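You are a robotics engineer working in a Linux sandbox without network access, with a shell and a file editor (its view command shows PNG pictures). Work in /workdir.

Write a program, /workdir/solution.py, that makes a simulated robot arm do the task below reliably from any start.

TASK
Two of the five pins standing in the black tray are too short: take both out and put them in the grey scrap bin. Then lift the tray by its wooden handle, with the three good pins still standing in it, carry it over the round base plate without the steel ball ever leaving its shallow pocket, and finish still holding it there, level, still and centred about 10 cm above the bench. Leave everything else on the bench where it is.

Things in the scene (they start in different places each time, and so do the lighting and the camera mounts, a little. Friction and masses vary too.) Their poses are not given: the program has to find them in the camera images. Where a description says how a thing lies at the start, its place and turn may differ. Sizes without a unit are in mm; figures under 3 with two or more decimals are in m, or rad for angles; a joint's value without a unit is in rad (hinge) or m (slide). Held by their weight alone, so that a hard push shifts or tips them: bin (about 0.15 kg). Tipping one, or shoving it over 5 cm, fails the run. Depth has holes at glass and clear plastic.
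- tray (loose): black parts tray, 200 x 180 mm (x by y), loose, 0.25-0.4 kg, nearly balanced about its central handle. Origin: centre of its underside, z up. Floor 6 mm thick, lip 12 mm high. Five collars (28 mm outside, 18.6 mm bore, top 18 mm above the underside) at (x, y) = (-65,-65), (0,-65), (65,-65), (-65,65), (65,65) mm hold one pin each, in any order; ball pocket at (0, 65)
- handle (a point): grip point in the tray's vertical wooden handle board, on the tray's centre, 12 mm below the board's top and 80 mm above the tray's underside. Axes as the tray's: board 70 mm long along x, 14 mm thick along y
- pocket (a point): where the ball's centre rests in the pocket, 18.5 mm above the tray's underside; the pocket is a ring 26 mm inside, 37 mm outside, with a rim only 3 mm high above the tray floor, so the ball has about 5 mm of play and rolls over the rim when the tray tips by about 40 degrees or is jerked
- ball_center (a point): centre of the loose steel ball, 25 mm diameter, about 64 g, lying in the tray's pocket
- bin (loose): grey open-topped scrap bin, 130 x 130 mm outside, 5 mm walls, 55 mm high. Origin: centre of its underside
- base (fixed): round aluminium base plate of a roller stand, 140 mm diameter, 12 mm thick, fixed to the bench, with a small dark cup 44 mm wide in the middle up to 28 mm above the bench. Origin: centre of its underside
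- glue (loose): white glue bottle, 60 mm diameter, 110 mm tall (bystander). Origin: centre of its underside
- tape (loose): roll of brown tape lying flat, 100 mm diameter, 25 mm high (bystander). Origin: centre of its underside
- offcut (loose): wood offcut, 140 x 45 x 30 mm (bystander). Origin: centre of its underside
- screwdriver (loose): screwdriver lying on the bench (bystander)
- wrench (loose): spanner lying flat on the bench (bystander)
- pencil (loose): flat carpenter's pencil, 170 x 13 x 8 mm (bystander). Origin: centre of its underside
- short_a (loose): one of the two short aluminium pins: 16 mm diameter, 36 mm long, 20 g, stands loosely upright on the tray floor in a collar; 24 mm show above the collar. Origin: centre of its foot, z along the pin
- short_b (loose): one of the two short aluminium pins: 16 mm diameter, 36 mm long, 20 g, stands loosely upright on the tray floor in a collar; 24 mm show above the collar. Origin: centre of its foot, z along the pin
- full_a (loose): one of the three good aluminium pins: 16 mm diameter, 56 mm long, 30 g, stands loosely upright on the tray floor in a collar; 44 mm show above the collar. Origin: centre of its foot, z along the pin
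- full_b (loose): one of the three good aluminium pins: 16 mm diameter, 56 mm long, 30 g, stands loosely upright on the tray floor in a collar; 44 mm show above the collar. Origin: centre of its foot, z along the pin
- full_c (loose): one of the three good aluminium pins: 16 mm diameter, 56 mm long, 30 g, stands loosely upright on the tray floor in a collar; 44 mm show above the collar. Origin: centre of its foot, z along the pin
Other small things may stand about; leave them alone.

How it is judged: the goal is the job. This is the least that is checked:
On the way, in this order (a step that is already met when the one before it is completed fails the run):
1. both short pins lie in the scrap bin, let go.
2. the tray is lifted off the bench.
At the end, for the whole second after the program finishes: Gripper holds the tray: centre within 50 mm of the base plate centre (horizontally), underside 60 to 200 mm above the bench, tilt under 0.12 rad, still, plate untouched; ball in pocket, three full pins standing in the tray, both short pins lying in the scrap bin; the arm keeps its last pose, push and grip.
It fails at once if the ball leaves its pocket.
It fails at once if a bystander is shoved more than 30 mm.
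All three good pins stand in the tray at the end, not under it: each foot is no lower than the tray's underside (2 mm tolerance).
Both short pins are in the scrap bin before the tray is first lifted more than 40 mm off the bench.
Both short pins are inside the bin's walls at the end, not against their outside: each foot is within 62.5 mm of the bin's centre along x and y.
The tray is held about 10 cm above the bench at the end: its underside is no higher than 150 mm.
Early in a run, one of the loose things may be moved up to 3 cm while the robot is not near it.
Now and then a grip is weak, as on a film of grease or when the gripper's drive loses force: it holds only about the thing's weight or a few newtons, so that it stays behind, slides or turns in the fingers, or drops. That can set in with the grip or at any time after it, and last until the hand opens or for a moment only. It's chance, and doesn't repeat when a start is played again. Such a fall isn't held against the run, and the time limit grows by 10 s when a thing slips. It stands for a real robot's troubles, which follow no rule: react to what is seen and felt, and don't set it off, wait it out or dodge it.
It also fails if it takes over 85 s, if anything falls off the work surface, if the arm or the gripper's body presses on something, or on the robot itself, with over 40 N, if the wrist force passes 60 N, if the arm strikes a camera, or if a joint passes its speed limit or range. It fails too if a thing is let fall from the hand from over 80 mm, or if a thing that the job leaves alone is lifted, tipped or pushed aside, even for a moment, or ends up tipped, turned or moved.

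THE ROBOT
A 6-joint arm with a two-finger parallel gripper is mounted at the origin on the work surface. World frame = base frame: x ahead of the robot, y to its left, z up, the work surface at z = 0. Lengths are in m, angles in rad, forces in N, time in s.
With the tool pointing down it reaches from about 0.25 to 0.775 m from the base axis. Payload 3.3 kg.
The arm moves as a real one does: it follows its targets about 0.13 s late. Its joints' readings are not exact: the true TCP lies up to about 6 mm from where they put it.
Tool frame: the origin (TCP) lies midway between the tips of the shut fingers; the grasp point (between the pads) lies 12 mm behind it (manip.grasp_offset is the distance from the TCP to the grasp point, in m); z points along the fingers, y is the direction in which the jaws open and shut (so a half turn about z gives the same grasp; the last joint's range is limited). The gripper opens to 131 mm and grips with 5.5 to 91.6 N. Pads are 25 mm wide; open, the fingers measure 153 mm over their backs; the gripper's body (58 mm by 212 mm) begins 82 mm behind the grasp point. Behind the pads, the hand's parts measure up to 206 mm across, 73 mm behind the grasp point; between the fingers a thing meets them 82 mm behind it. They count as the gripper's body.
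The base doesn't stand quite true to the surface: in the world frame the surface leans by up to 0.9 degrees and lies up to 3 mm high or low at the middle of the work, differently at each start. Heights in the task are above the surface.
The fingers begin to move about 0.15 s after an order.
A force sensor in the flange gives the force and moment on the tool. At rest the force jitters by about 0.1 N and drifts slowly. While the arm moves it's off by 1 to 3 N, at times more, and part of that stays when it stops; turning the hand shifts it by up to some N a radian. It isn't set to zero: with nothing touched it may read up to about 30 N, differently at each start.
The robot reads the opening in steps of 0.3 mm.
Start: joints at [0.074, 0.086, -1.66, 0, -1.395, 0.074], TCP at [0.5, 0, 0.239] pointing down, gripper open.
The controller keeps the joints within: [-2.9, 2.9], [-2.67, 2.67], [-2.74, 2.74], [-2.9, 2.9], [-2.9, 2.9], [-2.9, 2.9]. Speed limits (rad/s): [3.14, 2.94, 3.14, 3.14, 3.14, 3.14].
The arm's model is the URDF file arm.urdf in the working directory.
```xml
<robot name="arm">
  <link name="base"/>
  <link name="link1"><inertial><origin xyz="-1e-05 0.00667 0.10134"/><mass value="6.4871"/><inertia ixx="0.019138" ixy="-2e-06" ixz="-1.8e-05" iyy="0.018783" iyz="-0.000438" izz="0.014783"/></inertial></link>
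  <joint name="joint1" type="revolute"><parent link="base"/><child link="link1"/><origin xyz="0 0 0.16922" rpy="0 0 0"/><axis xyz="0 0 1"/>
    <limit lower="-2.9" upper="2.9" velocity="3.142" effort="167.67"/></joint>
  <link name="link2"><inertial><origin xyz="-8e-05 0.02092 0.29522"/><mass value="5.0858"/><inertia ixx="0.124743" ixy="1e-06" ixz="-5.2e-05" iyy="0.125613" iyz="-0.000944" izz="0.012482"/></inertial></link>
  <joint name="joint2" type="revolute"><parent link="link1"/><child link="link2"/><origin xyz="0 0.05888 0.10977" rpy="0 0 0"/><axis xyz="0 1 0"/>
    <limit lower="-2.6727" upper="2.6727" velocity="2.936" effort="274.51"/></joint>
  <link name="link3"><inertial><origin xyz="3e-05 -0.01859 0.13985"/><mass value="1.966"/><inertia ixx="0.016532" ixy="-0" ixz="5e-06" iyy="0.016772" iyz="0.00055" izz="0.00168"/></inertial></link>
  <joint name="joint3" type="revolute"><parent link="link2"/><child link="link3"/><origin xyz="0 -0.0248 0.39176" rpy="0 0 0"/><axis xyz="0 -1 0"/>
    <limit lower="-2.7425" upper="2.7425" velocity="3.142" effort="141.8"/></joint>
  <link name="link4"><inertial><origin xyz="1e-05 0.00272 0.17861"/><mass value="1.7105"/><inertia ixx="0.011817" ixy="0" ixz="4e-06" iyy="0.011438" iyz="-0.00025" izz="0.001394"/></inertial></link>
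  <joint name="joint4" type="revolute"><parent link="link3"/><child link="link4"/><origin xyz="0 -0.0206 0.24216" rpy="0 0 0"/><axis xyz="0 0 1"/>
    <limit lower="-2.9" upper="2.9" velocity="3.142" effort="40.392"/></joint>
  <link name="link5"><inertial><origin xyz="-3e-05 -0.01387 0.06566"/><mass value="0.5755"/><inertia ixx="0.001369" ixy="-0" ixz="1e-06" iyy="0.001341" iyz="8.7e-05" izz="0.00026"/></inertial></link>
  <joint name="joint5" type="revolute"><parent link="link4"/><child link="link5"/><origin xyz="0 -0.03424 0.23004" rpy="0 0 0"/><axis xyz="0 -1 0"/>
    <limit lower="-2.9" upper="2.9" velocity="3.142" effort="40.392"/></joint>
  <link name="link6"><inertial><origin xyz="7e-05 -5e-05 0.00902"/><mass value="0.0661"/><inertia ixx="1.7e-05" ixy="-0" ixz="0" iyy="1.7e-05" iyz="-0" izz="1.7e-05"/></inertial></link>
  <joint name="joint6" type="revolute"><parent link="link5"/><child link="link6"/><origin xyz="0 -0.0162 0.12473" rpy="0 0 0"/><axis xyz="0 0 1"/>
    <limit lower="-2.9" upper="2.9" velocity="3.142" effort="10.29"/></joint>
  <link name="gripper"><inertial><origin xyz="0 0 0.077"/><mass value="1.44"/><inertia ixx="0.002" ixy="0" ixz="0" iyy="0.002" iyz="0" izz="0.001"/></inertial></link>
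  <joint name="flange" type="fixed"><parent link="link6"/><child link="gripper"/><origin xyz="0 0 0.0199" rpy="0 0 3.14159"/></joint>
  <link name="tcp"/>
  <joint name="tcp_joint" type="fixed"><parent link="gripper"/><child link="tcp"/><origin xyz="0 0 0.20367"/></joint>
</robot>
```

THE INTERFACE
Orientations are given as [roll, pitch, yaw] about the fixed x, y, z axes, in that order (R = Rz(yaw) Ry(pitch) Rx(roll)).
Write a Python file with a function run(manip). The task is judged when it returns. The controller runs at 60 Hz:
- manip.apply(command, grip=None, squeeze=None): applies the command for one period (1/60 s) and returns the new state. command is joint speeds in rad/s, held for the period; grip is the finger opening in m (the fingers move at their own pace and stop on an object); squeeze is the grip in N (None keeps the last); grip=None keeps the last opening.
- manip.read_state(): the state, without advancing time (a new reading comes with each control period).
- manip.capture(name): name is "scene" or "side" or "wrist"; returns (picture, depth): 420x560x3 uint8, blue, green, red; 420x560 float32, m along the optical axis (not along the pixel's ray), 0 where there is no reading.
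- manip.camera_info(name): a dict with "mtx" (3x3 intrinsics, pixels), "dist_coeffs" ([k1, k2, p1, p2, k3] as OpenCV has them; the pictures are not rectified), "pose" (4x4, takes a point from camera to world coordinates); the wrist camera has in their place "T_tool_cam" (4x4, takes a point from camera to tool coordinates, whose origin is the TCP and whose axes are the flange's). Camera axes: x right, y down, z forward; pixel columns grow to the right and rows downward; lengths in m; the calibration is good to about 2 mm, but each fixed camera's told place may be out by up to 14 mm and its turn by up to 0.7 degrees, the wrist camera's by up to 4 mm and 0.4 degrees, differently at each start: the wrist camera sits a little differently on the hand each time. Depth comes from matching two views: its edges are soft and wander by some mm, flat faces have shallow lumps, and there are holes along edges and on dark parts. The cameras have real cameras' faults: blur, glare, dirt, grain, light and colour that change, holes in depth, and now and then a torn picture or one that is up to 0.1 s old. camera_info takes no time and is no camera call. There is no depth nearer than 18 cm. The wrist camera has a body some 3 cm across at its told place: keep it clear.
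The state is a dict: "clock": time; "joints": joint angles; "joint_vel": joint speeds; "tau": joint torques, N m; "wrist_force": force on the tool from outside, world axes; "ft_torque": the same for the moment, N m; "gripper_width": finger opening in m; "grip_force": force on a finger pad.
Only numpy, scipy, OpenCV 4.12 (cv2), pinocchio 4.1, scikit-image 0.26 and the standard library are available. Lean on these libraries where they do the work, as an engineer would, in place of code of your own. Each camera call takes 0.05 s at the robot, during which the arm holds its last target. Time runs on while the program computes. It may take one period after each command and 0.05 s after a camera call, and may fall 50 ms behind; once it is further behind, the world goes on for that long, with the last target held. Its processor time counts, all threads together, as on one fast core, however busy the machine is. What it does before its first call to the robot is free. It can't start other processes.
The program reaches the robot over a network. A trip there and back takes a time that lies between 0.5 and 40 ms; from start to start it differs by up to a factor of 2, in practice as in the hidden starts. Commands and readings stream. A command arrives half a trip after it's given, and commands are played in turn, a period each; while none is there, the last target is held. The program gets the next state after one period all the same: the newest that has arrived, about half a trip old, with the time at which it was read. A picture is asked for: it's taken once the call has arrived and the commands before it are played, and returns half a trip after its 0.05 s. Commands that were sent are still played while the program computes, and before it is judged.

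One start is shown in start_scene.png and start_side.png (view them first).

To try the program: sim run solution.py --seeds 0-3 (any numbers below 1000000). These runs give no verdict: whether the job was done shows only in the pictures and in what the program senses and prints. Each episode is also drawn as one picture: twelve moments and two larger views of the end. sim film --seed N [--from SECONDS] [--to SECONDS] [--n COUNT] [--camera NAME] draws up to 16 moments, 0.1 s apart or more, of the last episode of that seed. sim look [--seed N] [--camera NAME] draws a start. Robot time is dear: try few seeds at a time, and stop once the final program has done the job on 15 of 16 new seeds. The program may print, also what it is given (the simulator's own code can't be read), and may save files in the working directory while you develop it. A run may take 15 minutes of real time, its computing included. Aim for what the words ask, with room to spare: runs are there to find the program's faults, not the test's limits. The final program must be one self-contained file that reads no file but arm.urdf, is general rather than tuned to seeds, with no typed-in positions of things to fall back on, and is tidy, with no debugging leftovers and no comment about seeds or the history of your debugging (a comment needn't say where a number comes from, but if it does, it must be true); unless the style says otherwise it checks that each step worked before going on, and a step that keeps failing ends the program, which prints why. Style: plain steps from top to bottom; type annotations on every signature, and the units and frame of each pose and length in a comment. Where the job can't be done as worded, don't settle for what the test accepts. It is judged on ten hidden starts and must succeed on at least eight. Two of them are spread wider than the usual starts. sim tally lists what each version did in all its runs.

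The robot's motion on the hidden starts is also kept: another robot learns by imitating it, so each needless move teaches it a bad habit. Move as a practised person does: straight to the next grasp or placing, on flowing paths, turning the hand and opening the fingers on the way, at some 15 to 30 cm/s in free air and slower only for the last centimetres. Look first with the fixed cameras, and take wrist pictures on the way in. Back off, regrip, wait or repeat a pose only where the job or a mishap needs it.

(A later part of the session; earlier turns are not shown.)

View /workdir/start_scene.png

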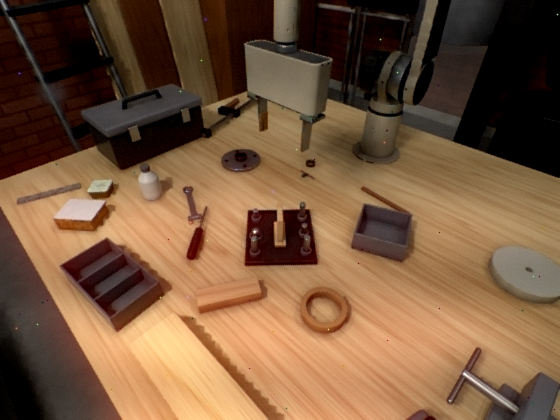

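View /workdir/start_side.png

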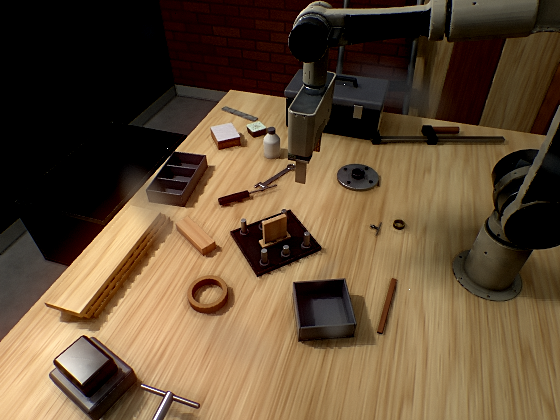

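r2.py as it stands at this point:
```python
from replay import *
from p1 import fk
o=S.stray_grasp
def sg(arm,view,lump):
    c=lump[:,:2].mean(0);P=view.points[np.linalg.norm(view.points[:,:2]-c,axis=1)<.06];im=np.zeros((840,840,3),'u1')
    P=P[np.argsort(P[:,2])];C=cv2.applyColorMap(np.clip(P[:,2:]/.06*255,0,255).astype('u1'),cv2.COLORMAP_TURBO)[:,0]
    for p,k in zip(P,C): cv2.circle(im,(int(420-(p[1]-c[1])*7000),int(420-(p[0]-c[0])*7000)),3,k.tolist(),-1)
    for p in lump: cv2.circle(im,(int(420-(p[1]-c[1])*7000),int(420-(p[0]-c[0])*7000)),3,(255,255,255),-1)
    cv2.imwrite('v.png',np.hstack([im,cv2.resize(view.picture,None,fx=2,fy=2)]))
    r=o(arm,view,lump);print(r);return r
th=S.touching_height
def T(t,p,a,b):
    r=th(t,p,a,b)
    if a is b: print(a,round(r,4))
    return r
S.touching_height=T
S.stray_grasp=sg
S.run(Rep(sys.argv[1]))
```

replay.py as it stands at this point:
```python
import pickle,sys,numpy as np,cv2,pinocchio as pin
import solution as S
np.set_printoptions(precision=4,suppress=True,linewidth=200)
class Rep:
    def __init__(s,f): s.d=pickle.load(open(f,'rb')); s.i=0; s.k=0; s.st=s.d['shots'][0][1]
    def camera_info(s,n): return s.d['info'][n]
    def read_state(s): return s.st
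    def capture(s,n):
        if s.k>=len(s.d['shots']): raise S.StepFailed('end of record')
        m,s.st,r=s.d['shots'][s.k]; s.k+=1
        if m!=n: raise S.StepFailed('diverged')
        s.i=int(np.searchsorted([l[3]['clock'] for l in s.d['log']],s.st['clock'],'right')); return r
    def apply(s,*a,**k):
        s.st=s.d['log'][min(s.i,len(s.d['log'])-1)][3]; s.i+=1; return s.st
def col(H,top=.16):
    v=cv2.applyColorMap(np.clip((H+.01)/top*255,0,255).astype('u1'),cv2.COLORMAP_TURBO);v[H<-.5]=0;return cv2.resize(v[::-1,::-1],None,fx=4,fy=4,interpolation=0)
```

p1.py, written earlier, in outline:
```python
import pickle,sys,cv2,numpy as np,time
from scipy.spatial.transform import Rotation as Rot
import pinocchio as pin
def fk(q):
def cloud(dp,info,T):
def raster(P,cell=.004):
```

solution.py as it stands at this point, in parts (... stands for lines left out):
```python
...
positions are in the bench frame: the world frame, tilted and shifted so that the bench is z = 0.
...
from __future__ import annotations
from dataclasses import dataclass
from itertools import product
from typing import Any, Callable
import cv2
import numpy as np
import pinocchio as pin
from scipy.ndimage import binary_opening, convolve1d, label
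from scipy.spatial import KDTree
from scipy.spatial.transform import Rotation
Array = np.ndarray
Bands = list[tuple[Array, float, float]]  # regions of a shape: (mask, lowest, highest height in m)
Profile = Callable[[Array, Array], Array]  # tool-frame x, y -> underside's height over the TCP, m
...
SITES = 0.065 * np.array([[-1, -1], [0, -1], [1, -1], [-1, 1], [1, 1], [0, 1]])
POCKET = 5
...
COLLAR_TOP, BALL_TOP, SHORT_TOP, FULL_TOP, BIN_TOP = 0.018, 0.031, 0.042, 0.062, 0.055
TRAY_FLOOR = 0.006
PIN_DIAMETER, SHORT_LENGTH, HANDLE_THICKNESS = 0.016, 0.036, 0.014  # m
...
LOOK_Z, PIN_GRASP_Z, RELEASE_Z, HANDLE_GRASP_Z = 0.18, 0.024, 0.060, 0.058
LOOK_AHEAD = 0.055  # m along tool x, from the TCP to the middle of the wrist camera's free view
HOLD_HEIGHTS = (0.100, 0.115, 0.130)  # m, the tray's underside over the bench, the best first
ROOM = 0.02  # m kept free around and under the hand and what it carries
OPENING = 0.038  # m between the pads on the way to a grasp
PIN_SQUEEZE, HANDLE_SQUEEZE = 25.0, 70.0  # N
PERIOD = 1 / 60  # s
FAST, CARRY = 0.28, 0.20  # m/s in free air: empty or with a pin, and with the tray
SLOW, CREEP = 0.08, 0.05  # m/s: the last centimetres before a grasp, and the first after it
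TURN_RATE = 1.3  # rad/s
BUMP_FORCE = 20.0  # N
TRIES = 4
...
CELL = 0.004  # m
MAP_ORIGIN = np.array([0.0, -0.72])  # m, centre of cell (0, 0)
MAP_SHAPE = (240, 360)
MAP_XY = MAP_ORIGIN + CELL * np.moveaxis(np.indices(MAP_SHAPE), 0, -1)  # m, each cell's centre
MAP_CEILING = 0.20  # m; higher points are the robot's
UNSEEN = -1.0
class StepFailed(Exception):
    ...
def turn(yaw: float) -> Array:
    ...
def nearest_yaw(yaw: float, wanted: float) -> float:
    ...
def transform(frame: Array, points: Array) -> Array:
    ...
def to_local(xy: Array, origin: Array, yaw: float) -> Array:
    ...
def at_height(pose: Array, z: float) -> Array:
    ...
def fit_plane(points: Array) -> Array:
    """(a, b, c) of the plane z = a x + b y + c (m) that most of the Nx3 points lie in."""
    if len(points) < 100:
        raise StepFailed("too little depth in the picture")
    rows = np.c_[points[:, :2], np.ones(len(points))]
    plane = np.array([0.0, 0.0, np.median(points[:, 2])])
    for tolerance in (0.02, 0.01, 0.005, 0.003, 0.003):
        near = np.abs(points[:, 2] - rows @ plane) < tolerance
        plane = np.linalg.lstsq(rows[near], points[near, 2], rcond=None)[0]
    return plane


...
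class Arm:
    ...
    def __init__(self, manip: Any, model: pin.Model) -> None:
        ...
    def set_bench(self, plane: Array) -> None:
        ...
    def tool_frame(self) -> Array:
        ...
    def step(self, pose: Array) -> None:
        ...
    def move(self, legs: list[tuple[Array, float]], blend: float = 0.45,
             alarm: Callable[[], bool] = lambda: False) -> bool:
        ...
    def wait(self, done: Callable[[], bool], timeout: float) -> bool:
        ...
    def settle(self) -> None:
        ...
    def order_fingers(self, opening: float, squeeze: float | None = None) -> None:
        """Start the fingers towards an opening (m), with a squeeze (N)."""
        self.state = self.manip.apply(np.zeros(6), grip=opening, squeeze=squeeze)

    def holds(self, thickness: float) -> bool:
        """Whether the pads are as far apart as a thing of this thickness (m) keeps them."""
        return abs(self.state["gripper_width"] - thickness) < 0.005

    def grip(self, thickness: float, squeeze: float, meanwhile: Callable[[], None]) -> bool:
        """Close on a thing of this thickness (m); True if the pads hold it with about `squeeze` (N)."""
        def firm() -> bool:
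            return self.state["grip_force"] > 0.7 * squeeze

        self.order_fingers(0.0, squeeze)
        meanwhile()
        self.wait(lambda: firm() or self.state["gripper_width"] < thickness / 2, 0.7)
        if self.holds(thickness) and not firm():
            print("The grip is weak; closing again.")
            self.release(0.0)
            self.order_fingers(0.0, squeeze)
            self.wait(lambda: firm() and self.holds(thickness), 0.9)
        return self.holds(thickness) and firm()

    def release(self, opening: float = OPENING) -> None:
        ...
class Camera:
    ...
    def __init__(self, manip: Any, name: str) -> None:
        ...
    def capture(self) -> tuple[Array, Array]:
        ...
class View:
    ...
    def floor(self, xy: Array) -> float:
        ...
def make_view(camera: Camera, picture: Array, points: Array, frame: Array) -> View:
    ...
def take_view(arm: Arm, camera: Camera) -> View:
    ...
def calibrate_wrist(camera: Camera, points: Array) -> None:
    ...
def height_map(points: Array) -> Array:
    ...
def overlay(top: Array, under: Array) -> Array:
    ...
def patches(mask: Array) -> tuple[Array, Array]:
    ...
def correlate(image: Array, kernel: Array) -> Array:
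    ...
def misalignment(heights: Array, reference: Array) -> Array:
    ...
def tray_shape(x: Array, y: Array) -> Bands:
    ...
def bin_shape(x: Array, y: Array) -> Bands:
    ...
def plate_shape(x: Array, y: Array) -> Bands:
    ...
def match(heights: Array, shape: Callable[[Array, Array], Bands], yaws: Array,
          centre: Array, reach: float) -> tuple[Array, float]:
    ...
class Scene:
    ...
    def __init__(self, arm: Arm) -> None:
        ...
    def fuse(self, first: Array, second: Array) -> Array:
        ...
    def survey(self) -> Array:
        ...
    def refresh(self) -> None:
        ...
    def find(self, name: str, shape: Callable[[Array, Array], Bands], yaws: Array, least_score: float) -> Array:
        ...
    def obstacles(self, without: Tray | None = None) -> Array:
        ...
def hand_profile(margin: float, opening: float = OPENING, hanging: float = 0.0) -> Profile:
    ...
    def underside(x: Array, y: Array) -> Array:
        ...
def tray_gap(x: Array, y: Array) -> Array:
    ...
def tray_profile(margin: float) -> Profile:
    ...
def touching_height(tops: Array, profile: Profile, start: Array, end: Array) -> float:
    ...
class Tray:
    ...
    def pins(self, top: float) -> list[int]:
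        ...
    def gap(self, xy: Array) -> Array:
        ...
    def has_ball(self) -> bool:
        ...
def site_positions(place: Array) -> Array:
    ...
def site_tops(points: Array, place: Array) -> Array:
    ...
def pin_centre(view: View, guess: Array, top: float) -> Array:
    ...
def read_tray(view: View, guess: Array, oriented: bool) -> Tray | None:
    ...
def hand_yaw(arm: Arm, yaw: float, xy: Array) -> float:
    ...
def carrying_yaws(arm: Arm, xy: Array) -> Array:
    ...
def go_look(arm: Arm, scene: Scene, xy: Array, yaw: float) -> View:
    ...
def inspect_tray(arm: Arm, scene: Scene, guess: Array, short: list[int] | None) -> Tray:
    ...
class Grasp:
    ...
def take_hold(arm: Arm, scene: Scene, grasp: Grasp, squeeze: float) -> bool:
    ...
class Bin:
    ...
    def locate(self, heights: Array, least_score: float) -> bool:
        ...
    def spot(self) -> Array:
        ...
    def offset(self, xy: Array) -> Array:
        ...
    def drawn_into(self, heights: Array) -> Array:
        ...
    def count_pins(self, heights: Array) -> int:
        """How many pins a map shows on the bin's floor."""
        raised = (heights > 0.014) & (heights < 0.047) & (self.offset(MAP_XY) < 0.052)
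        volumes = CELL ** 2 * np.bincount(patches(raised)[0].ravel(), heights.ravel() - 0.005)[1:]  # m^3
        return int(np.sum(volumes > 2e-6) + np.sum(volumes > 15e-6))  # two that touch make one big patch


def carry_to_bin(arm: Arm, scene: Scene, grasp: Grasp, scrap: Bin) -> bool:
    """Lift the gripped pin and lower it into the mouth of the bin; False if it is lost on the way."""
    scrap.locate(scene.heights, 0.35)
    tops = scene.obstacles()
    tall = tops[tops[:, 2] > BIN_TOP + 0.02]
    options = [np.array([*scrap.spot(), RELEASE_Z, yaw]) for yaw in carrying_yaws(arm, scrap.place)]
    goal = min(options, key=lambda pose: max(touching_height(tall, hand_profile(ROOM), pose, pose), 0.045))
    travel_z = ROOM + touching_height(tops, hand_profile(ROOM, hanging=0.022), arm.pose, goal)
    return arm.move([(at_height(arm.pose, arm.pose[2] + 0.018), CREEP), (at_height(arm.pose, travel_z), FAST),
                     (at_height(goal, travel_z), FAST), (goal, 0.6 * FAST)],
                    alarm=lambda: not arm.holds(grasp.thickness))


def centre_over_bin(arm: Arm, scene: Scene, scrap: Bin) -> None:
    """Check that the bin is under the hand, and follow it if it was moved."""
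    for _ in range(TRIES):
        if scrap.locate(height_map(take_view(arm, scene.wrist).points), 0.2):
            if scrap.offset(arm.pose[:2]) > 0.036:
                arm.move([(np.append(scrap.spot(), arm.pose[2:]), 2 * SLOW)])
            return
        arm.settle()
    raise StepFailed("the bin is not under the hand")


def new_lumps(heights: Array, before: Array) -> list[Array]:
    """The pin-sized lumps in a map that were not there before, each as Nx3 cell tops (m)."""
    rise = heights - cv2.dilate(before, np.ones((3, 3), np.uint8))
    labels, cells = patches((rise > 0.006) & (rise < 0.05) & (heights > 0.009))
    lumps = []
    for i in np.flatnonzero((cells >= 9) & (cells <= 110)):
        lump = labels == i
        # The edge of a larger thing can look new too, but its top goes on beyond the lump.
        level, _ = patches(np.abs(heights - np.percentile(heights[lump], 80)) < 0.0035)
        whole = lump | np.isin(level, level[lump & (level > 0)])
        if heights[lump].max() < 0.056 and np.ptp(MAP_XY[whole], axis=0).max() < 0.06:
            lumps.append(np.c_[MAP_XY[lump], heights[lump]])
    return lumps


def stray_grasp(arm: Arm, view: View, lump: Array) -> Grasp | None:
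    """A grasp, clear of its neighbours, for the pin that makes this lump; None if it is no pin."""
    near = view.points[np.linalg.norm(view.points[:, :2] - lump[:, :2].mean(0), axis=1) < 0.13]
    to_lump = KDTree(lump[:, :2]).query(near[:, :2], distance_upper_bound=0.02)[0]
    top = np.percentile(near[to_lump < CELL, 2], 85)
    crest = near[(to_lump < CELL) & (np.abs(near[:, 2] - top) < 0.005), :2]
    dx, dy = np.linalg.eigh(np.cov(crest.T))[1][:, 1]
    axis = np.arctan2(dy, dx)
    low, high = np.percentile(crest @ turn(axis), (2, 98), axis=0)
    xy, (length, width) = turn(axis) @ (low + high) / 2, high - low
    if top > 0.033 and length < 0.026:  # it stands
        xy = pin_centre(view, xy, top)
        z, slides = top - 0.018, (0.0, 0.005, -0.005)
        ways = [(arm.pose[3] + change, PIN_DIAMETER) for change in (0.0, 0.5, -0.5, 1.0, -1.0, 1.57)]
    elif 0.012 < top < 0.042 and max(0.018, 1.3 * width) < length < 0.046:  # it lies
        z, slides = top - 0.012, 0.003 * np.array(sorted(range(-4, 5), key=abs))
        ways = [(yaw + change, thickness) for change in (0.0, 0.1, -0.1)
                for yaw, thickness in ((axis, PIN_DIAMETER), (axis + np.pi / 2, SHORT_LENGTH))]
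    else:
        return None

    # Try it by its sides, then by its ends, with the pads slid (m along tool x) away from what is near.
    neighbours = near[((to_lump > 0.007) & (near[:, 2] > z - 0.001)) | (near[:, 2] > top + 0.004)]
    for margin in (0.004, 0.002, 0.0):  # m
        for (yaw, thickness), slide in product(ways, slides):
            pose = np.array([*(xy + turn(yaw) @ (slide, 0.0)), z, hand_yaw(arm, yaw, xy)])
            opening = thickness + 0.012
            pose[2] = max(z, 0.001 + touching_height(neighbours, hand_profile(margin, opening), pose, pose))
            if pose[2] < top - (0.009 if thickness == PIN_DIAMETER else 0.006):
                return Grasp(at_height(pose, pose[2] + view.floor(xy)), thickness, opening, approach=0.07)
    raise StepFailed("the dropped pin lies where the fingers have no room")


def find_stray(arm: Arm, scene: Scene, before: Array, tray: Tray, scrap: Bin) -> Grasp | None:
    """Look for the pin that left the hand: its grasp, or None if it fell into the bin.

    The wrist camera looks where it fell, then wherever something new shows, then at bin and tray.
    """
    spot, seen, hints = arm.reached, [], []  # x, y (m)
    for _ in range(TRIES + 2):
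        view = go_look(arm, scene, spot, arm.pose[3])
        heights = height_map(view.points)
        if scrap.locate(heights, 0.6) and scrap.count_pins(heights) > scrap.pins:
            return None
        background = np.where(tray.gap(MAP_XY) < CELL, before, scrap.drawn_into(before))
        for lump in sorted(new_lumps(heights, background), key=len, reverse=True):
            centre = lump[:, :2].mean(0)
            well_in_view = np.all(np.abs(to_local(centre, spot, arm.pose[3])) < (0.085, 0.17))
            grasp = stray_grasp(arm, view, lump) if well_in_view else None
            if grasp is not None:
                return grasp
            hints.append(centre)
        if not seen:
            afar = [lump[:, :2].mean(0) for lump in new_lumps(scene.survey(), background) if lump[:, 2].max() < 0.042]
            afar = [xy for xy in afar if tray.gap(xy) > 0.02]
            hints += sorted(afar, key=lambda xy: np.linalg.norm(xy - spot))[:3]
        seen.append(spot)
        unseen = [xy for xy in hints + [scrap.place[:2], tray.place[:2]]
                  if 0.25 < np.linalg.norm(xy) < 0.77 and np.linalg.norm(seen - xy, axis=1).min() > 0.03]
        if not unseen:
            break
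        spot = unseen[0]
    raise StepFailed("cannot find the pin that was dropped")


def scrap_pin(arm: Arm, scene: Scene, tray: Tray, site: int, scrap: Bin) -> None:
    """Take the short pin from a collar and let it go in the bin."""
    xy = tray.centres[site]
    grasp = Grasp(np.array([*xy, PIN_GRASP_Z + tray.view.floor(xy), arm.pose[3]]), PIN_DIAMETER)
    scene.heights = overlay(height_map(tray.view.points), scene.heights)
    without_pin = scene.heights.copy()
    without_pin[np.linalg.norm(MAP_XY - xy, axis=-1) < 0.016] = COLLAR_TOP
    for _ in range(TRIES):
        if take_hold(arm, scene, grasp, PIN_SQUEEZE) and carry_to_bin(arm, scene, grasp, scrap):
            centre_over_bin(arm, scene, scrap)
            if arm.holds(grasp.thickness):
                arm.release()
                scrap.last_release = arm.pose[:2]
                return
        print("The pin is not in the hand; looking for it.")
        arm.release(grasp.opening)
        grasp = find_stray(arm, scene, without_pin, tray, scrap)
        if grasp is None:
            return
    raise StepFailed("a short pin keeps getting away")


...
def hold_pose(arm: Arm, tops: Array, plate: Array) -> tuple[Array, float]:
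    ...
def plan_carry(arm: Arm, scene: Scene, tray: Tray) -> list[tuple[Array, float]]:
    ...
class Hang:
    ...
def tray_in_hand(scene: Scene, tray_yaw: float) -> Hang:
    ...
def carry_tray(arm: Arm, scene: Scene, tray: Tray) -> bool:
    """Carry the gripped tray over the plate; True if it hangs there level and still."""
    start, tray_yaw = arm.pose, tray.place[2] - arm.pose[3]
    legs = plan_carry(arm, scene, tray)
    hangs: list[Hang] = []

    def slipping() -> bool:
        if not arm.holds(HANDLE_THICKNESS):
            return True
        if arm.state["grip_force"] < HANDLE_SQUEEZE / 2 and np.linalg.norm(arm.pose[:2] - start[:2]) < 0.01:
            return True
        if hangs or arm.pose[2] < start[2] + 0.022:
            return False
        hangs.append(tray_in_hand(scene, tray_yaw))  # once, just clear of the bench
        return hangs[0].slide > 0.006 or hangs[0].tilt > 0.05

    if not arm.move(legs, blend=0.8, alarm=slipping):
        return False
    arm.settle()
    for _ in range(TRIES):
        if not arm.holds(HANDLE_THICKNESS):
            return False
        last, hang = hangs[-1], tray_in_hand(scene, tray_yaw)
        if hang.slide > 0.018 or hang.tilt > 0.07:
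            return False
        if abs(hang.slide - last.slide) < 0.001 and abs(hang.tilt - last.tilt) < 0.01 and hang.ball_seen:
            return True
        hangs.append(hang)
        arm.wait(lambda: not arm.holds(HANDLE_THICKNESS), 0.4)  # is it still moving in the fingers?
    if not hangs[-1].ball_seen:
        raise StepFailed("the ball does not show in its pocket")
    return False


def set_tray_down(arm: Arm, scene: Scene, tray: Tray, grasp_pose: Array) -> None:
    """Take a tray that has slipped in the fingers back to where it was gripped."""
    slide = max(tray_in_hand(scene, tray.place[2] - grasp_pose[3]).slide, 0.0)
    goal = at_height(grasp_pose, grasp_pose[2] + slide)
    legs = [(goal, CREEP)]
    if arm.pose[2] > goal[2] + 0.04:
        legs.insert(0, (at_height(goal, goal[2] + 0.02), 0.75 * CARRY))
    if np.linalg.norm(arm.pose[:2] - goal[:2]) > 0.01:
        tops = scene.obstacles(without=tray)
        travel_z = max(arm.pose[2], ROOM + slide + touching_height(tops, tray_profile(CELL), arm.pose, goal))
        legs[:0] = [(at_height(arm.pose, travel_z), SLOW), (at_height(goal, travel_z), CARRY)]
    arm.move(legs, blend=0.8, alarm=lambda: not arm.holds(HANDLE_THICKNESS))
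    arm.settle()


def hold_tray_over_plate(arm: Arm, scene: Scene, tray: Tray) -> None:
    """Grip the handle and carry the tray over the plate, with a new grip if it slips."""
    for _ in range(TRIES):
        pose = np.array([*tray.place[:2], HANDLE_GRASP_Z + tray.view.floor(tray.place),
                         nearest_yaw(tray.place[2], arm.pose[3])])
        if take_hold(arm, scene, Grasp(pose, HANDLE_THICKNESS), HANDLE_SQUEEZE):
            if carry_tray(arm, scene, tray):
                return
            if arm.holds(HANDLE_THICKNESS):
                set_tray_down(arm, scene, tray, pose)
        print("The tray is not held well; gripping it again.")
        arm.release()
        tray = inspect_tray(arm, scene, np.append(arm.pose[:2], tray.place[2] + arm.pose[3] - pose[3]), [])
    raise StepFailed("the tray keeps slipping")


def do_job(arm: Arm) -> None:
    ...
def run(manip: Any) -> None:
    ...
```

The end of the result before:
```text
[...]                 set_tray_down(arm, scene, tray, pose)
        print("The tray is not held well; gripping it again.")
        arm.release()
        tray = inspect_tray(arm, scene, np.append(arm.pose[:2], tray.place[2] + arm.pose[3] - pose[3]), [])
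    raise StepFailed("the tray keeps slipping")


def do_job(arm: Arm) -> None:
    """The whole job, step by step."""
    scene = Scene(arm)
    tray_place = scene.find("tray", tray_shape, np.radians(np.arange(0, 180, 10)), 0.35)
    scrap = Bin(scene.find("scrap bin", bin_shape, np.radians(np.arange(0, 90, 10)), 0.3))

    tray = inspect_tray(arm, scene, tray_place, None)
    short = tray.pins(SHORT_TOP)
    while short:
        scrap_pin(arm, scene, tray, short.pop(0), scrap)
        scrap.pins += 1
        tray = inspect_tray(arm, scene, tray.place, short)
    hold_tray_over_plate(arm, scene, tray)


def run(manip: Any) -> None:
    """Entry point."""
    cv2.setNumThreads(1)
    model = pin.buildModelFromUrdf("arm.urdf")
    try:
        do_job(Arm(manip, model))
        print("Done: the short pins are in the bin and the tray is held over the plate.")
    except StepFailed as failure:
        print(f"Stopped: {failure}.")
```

```bash
cd /workdir; cat > ed.py <<'E'
s=open('solution.py').read()
def rep(a,b):
    global s
    assert s.count(a)==1,(s.count(a),a); s=s.replace(a,b)
def between(a,b,new):
    global s
    i=s.index(a); j=s.index(b,i); s=s[:i]+new+s[j:]
rep("(0.0, 0.1, -0.1)","(0.0, 0.1, -0.1, 0.2, -0.2)")
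rep('''(m) that most of the Nx3 points lie in."""''','''(m): the lowest broad surface among Nx3 points."""''')
rep('''    for tolerance in (0.02, 0.01, 0.005, 0.003, 0.003):
        near = np.abs(points[:, 2] - rows @ plane) < tolerance
''','''    for below, above in [(0.02, 0.02), (0.012, 0.004)] + 4 * [(0.01, 0.0005)] + 3 * [(0.003, 0.003)]:  # m
        residuals = points[:, 2] - rows @ plane
        near = (residuals > -below) & (residuals < above)
''')
rep('''    def grip(self''','''    def empty(self) -> bool:
        """Whether the fingers have closed on nothing."""
        return self.state["gripper_width"] < 0.009

    def grip(self''')
rep('firm() or self.state["gripper_width"] < thickness / 2','firm() or self.empty()')
s=s.replace("alarm=lambda: not arm.holds(HANDLE_THICKNESS)","alarm=arm.empty").replace("arm.wait(lambda: not arm.holds(HANDLE_THICKNESS), 0.4)","arm.wait(arm.empty, 0.4)").replace("if not arm.holds(HANDLE_THICKNESS):","if arm.empty():").replace("if arm.holds(HANDLE_THICKNESS):","if not arm.empty():")
rep('''    return arm.move([(at_height(arm.pose, arm.pose[2] + 0.018), CREEP), (at_height(arm.pose, travel_z), FAST),
                     (at_height(goal, travel_z), FAST), (goal, 0.6 * FAST)],
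                    alarm=lambda: not arm.holds(grasp.thickness))
''','''    arm.move([(at_height(arm.pose, arm.pose[2] + 0.018), CREEP), (at_height(arm.pose, travel_z), FAST),
              (at_height(goal, travel_z), FAST), (goal, 0.6 * FAST)], alarm=arm.empty)
    return not arm.empty()
''')
rep("scene: Scene, grasp: Grasp, scrap: Bin) -> bool","scene: Scene, scrap: Bin) -> bool")
rep("carry_to_bin(arm, scene, grasp, scrap)","carry_to_bin(arm, scene, scrap)")
rep("if arm.holds(grasp.thickness):","if not arm.empty():")
between("def centre_over_bin","def new_lumps",'''def centre_over_bin(arm: Arm, scene: Scene, scrap: Bin) -> None:
    """Check that the pin hangs in the bin's mouth, and follow the bin if it was moved."""
    for _ in range(TRIES):
        if scrap.locate(height_map(take_view(arm, scene.wrist).points), 0.2):
            if scrap.offset(arm.pose[:2]) < 0.042 and arm.pose[2] < RELEASE_Z + 0.005:
                return
            over = np.append(scrap.spot(), arm.pose[2:])
            if arm.move([(over, 2 * SLOW), (at_height(over, RELEASE_Z), 2 * SLOW)]):
                return
        arm.settle()
    raise StepFailed("cannot bring the pin into the bin")


''')
rep("scrap.locate(heights, 0.6)","scrap.locate(heights, 0.5)")
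rep('''            afar = [lump[:, :2].mean(0) for lump in new_lumps(scene.survey(), background) if lump[:, 2].max() < 0.042]
            afar = [xy for xy in afar if tray.gap(xy) > 0.02]
''','''            afar = [lump[:, :2].mean(0) for lump in new_lumps(scene.survey(), background)
                    if lump[:, 2].max() < SHORT_TOP and tray.gap(lump[:, :2]).max() > 0.02]
''')
open('solution.py','w').write(s)
E
python3 ed.py; sed -i 's/def carry_to_bin(arm,scene,grasp,scrap)/def carry_to_bin(arm,scene,scrap)/; s/_c(arm,scene,grasp,scrap)/_c(arm,scene,scrap)/' inj.txt; python3 r2.py rec/215334054.pkl | tail -4
cat > m2.py <<'E'
from replay import *
from p1 import fk
import glob
rng=np.random.default_rng(0)
for f in sorted(glob.glob('rec/*.pkl')):
    r=Rep(f);c=S.Camera(r,'wrist');sc=S.Scene(S.Arm(r,pin.buildModelFromUrdf('arm.urdf')));b0=sc.find('',S.bin_shape,np.radians(np.arange(0,90,10)),.3);o=[];dz=[];n=0;cnt=[]
    for k,(nm,st,_) in enumerate(r.d['shots']):
        if nm!='wrist' or st['grip_force']>40: continue
        T=fk(st['joints']);r.k=k;r.st=st;a=sc.arm;v=S.take_view(a,c);H=S.height_map(v.points);b=S.Bin(b0.copy())
        p,s=S.match(H,S.bin_shape,b0[2]+np.radians([-20,-10,0,10,20]),b0,.044)
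        if T[2,3]<.08: o.append('%.2f %s'%(s,((p-b0)[:2]*1000).round()));n+=1
        else:
            if b.locate(H,.5): cnt.append((n,b.count_pins(H),round(s,2)))
            P=v.points;keep=(P[:,2]>.003)|(rng.random(len(P))<.25);Q=P[keep][::23];pl=S.fit_plane(Q[abs(Q[:,2])<.04]);dz.append(round(1000*(pl@np.r_[T[:2,3],1]),1))
    print(f[4:13],o,'released,counted',cnt,'dz',max(map(abs,dz)))
E
python3 m2.py
```

```text
[0.4028 0.1361 0.0037 1.264 ] 0.0552
[0.4092 0.1561 0.0037 1.264 ] 0.0582
[0.4019 0.1332 0.0037 1.264 ] 0.0531
Stopped: the dropped pin lies where the fingers have no room.
214547042 ['0.48 [20. -8.]', '0.41 [20. -8.]'] released,counted [(0, 0, 0.56)] dz 0.0
214548865 ['0.48 [  4. -24.]', '0.45 [  4. -24.]'] released,counted [] dz 0.1
214740411 ['0.46 [12. 12.]', '0.36 [12. 16.]'] released,counted [(0, 1, 0.74)] dz 0.1
214742984 ['0.45 [ 20. -16.]', '0.46 [ 20. -16.]'] released,counted [] dz 0.0
214744196 ['0.32 [-24.  12.]', '0.41 [-20.   4.]'] released,counted [] dz 0.0
214744718 ['0.42 [36.  8.]', '0.43 [36.  8.]'] released,counted [] dz 0.1
214770097 ['0.35 [-8.  0.]', '0.38 [-8.  0.]'] released,counted [(0, 1, 0.6)] dz 0.1
214770829 ['0.55 [ 24. -12.]', '0.47 [ 24. -12.]'] released,counted [] dz 0.0
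214830264 ['0.47 [16. 16.]', '0.41 [16. 12.]'] released,counted [(1, 1, 0.54), (2, 2, 0.56)] dz 0.0
214830870 ['0.42 [16.  0.]', '0.53 [16.  0.]'] released,counted [] dz 0.0
214865465 ['0.48 [-12.  36.]'] released,counted [(0, 0, 0.56), (1, 2, 0.8)] dz 0.0
214870069 ['0.40 [ 12. -12.]', '0.34 [ 12. -12.]'] released,counted [(0, 0, 0.63)] dz 0.0
215015660 ['0.41 [ -8. -32.]'] released,counted [(1, 1, 0.8), (1, 1, 0.83)] dz 0.1
215035515 ['0.49 [-4. 16.]', '0.32 [-4. 16.]'] released,counted [(1, 1, 0.9), (1, 1, 0.89)] dz 0.1
215070100 ['0.40 [ 24. -12.]'] released,counted [(0, 0, 0.6), (1, 2, 0.77)] dz 0.1
215089347 ['0.44 [20.  8.]'] released,counted [(0, 0, 0.88), (0, 0, 0.87), (1, 2, 0.84)] dz 0.1
215227125 ['0.39 [ -8. -32.]', '0.01 [-16.  28.]'] released,counted [(0, 0, 0.56), (1, 1, 0.56), (1, 1, 0.74)] dz 0.1
215268719 ['0.45 [  0. -12.]', '0.43 [ 0. -8.]', '0.01 [12. 44.]'] released,counted [(1, 1, 0.88)] dz 0.1
215271132 ['0.45 [ 4. -8.]', '0.37 [ 8. -8.]', '0.00 [-44. -44.]'] released,counted [] dz 0.1
215334054 [] released,counted [] dz 0.0
215366456 ['0.33 [ 28. -16.]', '0.32 [ 24. -16.]'] released,counted [(0, 0, 0.68)] dz 0.1
```

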